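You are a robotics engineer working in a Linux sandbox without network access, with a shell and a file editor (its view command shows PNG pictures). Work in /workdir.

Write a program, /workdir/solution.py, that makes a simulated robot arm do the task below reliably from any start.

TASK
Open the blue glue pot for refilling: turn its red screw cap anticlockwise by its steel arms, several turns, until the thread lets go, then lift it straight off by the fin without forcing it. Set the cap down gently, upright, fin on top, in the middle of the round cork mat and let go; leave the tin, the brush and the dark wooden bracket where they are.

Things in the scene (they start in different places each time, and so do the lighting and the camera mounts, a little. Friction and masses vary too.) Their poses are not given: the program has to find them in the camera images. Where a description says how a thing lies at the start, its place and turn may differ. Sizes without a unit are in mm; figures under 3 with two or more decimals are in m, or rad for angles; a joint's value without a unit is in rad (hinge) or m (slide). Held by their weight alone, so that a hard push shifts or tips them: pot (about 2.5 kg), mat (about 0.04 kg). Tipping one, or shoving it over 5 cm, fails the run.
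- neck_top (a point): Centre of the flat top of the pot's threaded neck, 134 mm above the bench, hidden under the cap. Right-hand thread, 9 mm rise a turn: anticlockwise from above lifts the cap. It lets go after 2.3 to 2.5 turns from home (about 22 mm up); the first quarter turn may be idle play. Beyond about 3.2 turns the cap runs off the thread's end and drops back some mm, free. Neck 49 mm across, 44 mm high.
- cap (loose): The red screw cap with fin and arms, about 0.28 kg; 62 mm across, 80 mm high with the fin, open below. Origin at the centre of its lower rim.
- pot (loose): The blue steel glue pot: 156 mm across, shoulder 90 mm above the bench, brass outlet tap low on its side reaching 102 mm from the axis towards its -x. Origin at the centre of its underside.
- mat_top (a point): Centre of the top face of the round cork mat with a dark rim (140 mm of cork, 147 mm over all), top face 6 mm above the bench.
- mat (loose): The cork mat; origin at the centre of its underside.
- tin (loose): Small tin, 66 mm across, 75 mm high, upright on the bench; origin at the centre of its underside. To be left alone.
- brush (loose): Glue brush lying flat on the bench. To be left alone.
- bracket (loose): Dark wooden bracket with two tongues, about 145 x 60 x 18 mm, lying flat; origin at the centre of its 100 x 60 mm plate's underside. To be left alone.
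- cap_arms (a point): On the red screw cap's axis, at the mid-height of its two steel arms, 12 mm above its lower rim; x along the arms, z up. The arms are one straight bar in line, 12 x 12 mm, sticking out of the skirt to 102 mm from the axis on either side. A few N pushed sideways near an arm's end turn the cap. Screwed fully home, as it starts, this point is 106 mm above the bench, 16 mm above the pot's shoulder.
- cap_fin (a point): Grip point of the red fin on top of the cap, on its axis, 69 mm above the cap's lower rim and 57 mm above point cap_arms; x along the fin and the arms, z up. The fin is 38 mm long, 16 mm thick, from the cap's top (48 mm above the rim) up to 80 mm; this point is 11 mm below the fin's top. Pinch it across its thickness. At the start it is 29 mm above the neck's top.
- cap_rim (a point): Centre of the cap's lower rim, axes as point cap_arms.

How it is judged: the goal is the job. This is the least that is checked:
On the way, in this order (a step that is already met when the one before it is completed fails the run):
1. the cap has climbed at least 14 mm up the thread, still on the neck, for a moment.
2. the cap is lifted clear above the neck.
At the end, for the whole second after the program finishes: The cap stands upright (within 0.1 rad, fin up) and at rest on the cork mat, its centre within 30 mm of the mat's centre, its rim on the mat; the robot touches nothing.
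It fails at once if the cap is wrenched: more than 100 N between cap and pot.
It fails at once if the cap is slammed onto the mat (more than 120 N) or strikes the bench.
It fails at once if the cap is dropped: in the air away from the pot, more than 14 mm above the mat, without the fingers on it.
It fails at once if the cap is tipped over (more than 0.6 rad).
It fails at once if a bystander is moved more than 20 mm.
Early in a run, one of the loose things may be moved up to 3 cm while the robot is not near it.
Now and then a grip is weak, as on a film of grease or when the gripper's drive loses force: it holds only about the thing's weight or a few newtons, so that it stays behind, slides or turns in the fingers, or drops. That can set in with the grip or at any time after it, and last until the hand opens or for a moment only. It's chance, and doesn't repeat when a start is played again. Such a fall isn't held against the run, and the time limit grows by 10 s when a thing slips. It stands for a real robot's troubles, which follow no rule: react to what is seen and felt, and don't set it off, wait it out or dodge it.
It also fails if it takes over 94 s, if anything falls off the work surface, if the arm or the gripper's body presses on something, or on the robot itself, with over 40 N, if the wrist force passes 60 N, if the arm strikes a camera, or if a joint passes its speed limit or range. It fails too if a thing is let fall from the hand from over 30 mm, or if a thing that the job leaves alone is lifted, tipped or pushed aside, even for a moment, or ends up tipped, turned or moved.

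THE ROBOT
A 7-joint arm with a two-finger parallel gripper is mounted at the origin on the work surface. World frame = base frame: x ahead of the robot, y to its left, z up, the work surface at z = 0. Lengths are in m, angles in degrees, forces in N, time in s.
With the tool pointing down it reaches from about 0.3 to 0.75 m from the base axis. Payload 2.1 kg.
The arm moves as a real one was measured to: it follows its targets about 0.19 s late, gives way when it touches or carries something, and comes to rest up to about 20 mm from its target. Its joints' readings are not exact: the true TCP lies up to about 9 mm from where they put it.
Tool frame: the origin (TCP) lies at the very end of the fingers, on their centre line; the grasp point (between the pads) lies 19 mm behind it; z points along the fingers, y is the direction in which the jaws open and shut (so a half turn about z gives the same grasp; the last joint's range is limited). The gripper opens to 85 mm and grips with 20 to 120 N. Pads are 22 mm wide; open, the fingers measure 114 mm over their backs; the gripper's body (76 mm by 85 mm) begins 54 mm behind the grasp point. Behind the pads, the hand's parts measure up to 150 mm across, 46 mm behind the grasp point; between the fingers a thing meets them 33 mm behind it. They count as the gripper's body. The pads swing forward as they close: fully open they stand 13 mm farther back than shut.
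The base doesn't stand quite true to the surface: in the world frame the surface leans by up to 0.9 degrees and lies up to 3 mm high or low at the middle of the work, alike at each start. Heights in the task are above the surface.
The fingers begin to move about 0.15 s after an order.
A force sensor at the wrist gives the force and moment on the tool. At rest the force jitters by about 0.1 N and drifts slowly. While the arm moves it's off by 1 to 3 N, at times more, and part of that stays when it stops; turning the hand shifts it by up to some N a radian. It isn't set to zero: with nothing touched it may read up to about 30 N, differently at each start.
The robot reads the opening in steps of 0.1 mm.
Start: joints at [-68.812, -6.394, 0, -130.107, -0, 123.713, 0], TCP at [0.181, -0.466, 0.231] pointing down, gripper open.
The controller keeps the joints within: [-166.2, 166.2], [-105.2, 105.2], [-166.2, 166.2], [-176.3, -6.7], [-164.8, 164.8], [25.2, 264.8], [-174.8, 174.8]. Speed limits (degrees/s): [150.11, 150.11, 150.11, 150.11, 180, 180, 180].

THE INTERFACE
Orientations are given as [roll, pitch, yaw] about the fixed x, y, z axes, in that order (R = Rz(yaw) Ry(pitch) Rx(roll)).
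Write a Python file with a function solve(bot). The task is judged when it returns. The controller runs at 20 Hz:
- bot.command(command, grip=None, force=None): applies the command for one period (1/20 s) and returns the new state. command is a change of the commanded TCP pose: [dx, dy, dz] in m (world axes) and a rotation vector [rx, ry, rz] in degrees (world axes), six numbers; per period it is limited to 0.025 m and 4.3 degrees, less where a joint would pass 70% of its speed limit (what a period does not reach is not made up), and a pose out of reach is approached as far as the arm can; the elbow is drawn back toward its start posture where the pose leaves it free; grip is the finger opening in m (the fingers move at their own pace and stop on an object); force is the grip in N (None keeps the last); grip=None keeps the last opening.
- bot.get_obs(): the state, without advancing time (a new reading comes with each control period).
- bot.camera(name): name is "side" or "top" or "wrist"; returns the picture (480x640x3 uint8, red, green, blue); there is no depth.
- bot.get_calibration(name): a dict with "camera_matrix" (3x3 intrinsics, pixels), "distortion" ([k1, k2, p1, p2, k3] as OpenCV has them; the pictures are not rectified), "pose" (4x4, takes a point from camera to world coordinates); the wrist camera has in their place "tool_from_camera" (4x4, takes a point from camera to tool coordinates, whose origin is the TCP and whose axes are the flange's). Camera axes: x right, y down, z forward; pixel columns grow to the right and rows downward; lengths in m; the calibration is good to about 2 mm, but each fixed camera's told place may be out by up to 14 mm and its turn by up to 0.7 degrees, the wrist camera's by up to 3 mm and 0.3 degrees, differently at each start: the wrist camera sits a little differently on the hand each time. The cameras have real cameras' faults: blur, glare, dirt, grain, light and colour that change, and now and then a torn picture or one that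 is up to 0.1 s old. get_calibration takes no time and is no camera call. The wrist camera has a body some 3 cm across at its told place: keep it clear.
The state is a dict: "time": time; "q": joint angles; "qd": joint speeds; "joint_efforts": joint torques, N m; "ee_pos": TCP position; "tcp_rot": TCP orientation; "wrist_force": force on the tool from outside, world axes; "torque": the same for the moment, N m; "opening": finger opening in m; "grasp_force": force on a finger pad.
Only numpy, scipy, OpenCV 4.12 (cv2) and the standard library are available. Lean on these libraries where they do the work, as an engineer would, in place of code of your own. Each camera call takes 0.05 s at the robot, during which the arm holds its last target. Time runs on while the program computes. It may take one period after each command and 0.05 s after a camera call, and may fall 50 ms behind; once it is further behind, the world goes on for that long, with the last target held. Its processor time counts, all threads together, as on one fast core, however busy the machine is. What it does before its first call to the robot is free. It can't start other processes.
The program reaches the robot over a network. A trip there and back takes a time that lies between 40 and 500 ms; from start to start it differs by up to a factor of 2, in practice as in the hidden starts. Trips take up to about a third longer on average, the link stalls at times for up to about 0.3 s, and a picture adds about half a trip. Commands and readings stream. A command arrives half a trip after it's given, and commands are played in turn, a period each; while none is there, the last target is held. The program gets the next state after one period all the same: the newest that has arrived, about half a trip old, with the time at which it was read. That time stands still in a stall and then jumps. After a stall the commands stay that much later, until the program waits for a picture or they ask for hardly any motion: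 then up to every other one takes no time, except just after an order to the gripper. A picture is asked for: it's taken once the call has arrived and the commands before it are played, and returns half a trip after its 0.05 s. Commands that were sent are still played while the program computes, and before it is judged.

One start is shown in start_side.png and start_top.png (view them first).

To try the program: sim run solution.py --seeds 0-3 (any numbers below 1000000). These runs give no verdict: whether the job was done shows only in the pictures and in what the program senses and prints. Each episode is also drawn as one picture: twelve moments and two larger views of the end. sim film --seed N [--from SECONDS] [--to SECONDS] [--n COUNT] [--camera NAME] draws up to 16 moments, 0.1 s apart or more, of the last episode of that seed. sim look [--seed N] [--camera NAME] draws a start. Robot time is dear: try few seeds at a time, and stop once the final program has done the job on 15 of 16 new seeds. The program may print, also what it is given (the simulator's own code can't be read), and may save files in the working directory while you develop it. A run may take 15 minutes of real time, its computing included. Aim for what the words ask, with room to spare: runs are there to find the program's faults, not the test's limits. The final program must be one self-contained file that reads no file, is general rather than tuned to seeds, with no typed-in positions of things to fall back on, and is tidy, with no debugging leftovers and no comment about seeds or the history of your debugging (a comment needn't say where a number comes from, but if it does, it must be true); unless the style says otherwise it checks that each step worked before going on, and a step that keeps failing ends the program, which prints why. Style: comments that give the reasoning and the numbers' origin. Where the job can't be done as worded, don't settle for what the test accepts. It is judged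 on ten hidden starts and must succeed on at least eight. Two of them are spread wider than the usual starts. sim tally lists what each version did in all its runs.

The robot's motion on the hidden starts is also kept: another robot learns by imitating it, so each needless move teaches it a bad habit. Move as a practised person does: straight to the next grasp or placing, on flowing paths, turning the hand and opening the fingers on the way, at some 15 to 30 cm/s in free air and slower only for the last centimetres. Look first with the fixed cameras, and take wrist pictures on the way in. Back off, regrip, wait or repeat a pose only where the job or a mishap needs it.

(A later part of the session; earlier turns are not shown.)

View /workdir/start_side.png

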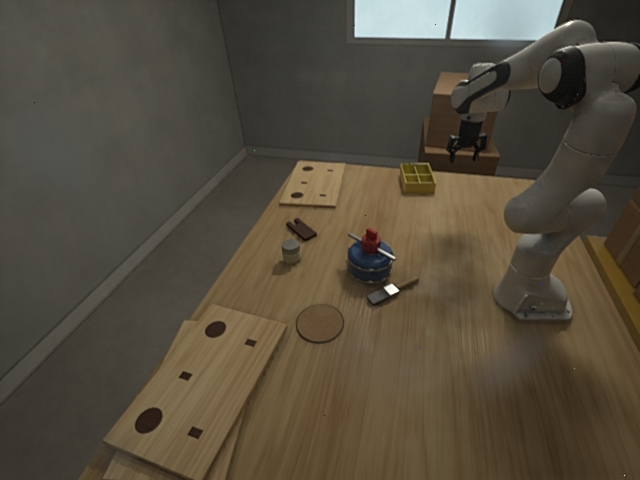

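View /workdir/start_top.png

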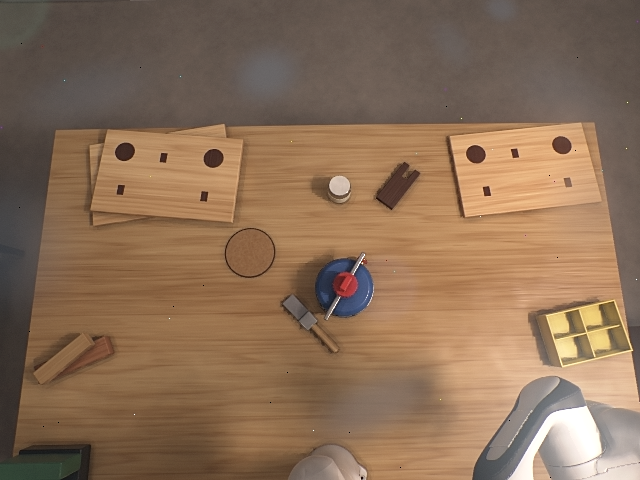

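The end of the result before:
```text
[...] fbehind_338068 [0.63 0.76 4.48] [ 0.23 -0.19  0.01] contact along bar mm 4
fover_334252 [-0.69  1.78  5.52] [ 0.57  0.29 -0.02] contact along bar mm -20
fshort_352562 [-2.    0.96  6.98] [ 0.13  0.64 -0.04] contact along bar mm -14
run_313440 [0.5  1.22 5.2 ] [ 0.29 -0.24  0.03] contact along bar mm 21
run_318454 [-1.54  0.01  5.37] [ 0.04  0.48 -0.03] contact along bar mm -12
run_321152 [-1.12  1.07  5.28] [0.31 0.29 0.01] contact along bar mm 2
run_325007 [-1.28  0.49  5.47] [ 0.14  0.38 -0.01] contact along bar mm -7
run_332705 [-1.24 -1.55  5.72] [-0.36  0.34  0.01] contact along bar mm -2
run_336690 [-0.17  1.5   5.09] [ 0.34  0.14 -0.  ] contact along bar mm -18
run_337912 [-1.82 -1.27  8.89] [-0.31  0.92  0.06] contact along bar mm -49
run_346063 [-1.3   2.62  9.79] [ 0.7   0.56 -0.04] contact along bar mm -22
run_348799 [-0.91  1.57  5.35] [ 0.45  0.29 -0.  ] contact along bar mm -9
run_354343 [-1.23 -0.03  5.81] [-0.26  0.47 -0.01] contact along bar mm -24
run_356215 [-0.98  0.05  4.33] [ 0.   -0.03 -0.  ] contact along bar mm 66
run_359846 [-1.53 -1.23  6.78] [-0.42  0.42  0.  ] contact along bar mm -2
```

```bash
cd /workdir; sim run solution.py --seeds 108-115 | grep -v -e printed: -e drawn | sed 's/(forces smoothed.*limit)//'; python3 - <<'E'
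import cv2,glob,numpy as np
ims=[]
for s in range(100,116):
    f=sorted(glob.glob(f'pics/film_*_{s}.png'))[-1]; ims.append(cv2.resize(cv2.imread(f)[675:],(640,240),interpolation=cv2.INTER_AREA))
ims+=[0*ims[0]]*2
cv2.imwrite('pics/ends.png',np.vstack([np.hstack(ims[i:i+3]) for i in range(0,18,3)]))
E
```

View /workdir/pics/ends.png

```text
seed 108: ran (26.5 s, 0.05 s of it while the program computed)
  peaks : {'wrist_N': 10.39, 'joint_speed': 0.3}
     17.2 s  the cap is 2.58 turns from home
     25.2 s  done: the cap stands 3 mm from the mat's centre
seed 109: ran (24.88 s, 0.06 s of it while the program computed)
  peaks : {'wrist_N': 9.93, 'joint_speed': 0.27}
     15.4 s  the cap is 2.59 turns from home
     23.6 s  done: the cap stands 2 mm from the mat's centre
seed 110: ran (24.97 s, 0.06 s of it while the program computed)
  peaks : {'wrist_N': 6.97, 'joint_speed': 0.28}
     16.1 s  the cap is 2.59 turns from home
     23.6 s  done: the cap stands 3 mm from the mat's centre
seed 111: ran (28.67 s, 0.07 s of it while the program computed)
  peaks : {'wrist_N': 7.58, 'joint_speed': 0.24}
     16.1 s  the cap is 2.58 turns from home
     18.6 s  the cap has slipped from the fingers
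     19.6 s  taking hold again
     27.3 s  done: the cap stands 2 mm from the mat's centre
seed 112: ran (24.04 s)
  peaks : {'wrist_N': 8.34, 'joint_speed': 0.24}
     14.9 s  the cap is 2.58 turns from home
     22.7 s  done: the cap stands 2 mm from the mat's centre
seed 113: ran (24.77 s)
  peaks : {'wrist_N': 6.97, 'joint_speed': 0.3}
     16.4 s  the cap is 2.58 turns from home
     23.4 s  done: the cap stands 4 mm from the mat's centre
seed 114: ran (24.99 s, 0.05 s of it while the program computed)
  peaks : {'wrist_N': 6.68, 'joint_speed': 0.27}
     16.3 s  the cap is 2.59 turns from home
     23.7 s  done: the cap stands 3 mm from the mat's centre
seed 115: ran (24.7 s)
  peaks : {'wrist_N': 11.57, 'joint_speed': 0.29}
     14.6 s  the cap is 2.59 turns from home
     23.4 s  done: the cap stands 2 mm from the mat's centre
8 run
```

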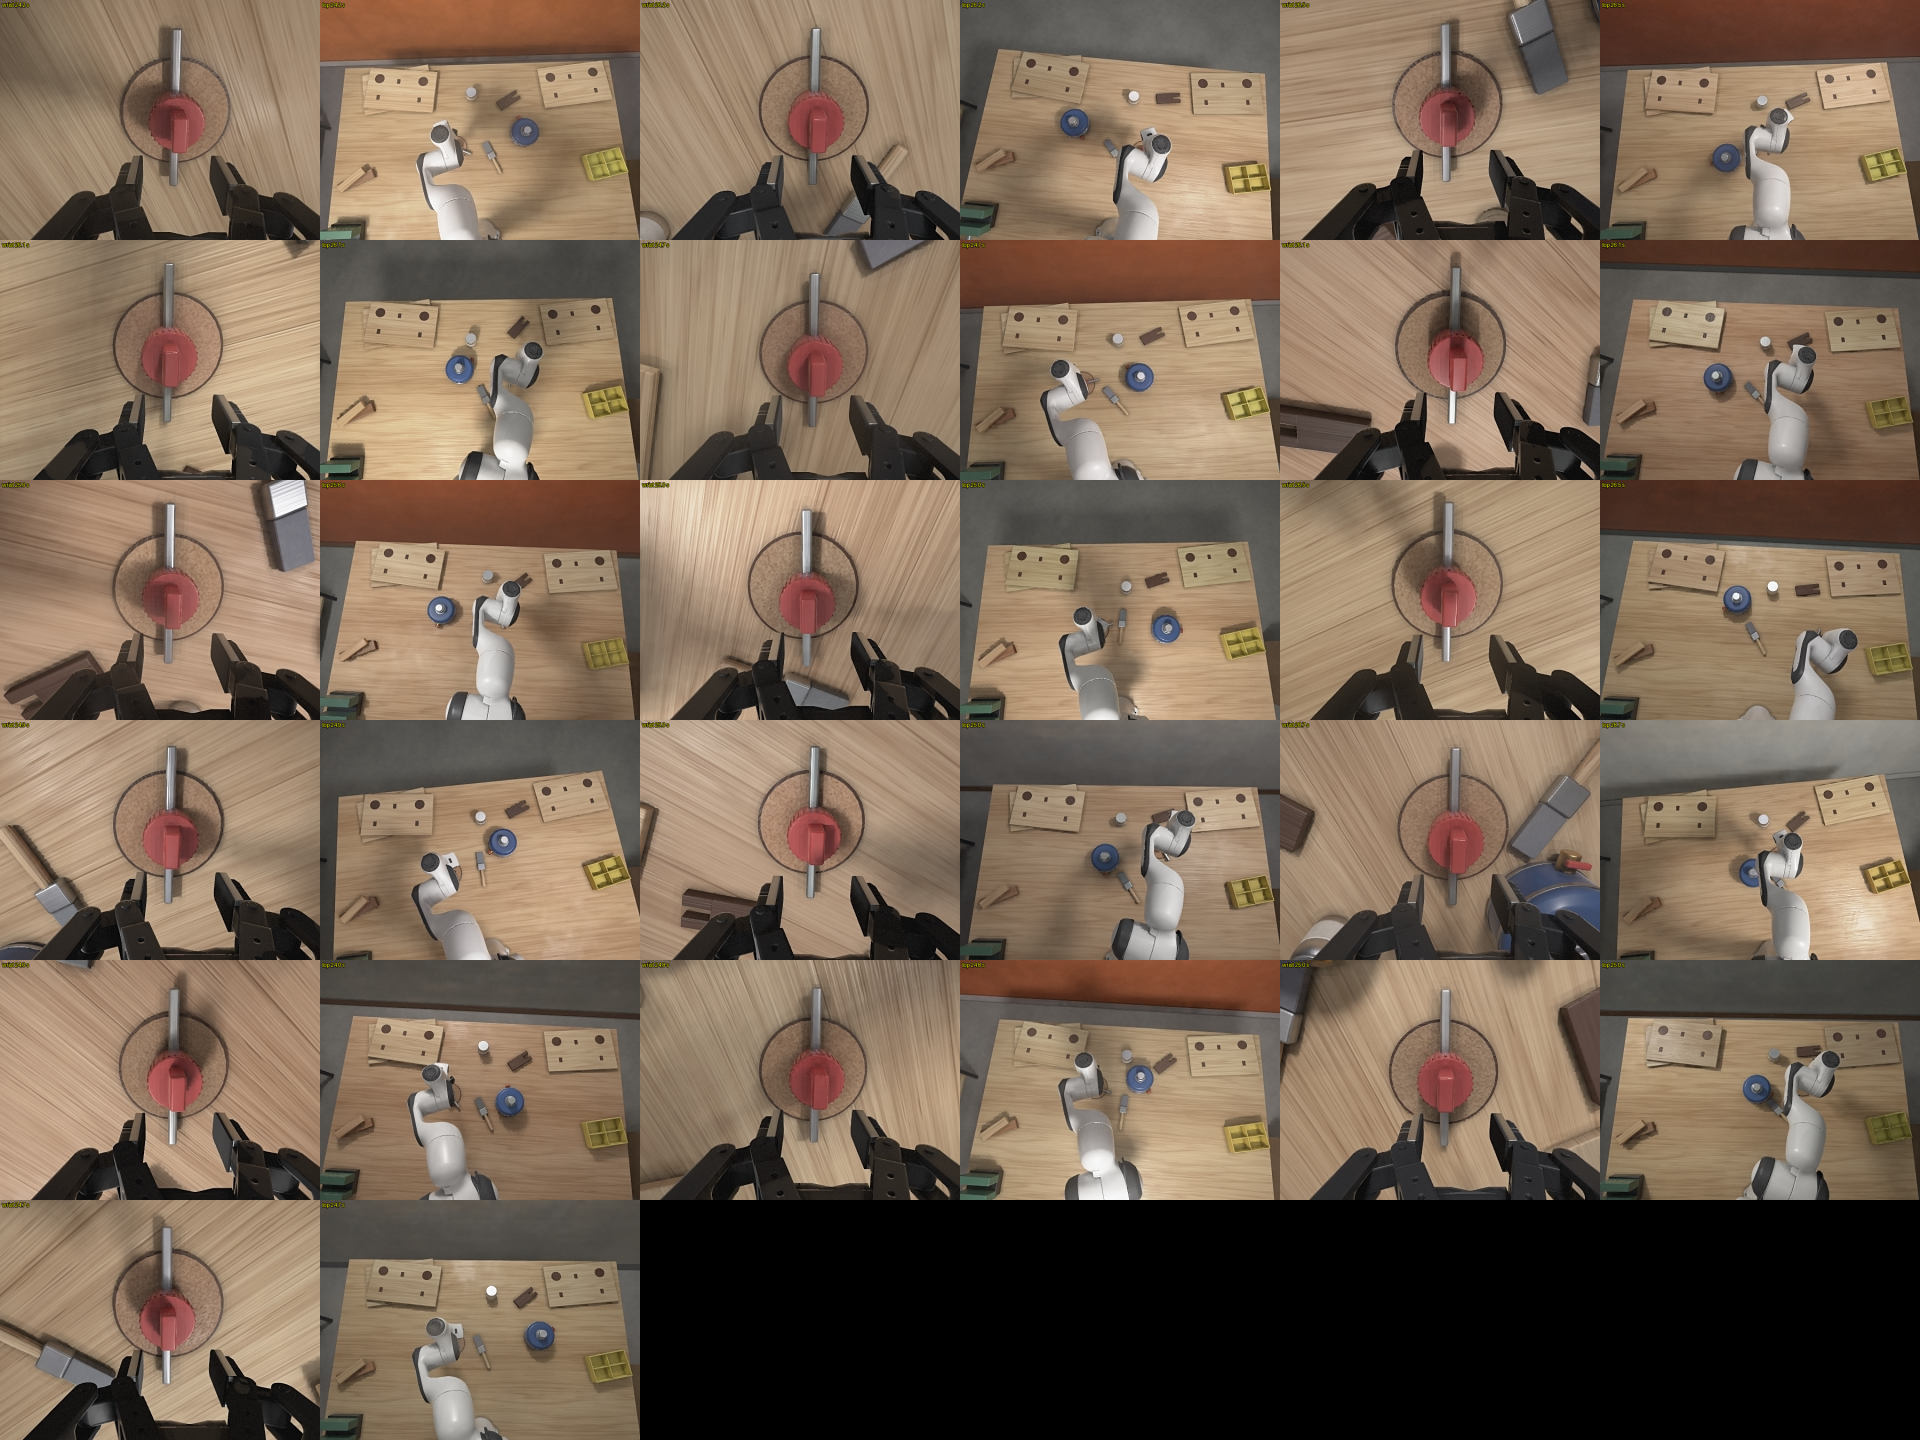

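```bash
cd /workdir; sim tally | tail -8; grep -n -i -E "seed|debug|pickle|open\(" solution.py; python3 -m py_compile solution.py && wc -l solution.py
```

```text
version 4, dev/wrap.py: 17 runs, on seeds 0-11; peak wrist force 40 N, highest fall 24 mm, largest shift of a thing to be left alone 0 mm
version 5, dev/exp2.py: 2 runs, on seeds 2-3; peak wrist force 2 N, highest fall 0 mm, largest shift of a thing to be left alone 0 mm
version 6, dev/f_behind.py: 3 runs, on seeds 12,16; peak wrist force 34 N, highest fall 0 mm, largest shift of a thing to be left alone 0 mm
version 7, dev/f_carry.py: 2 runs, on seeds 13,17; peak wrist force 5 N, highest fall 134 mm, largest shift of a thing to be left alone 39 mm
version 8, dev/f_short.py: 2 runs, on seeds 14; peak wrist force 24 N, highest fall 2 mm, largest shift of a thing to be left alone 0 mm
version 9, dev/f_over.py: 1 runs, on seeds 15; peak wrist force 8 N, highest fall 0 mm, largest shift of a thing to be left alone 0 mm
version 10, dev/f_late.py: 1 runs, on seeds 13; peak wrist force 13 N, highest fall 0 mm, largest shift of a thing to be left alone 0 mm
version 11, solution.py as it stands: 16 runs, on seeds 100-115; peak wrist force 12 N, highest fall 0 mm, largest shift of a thing to be left alone 0 mm
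848 solution.py
```

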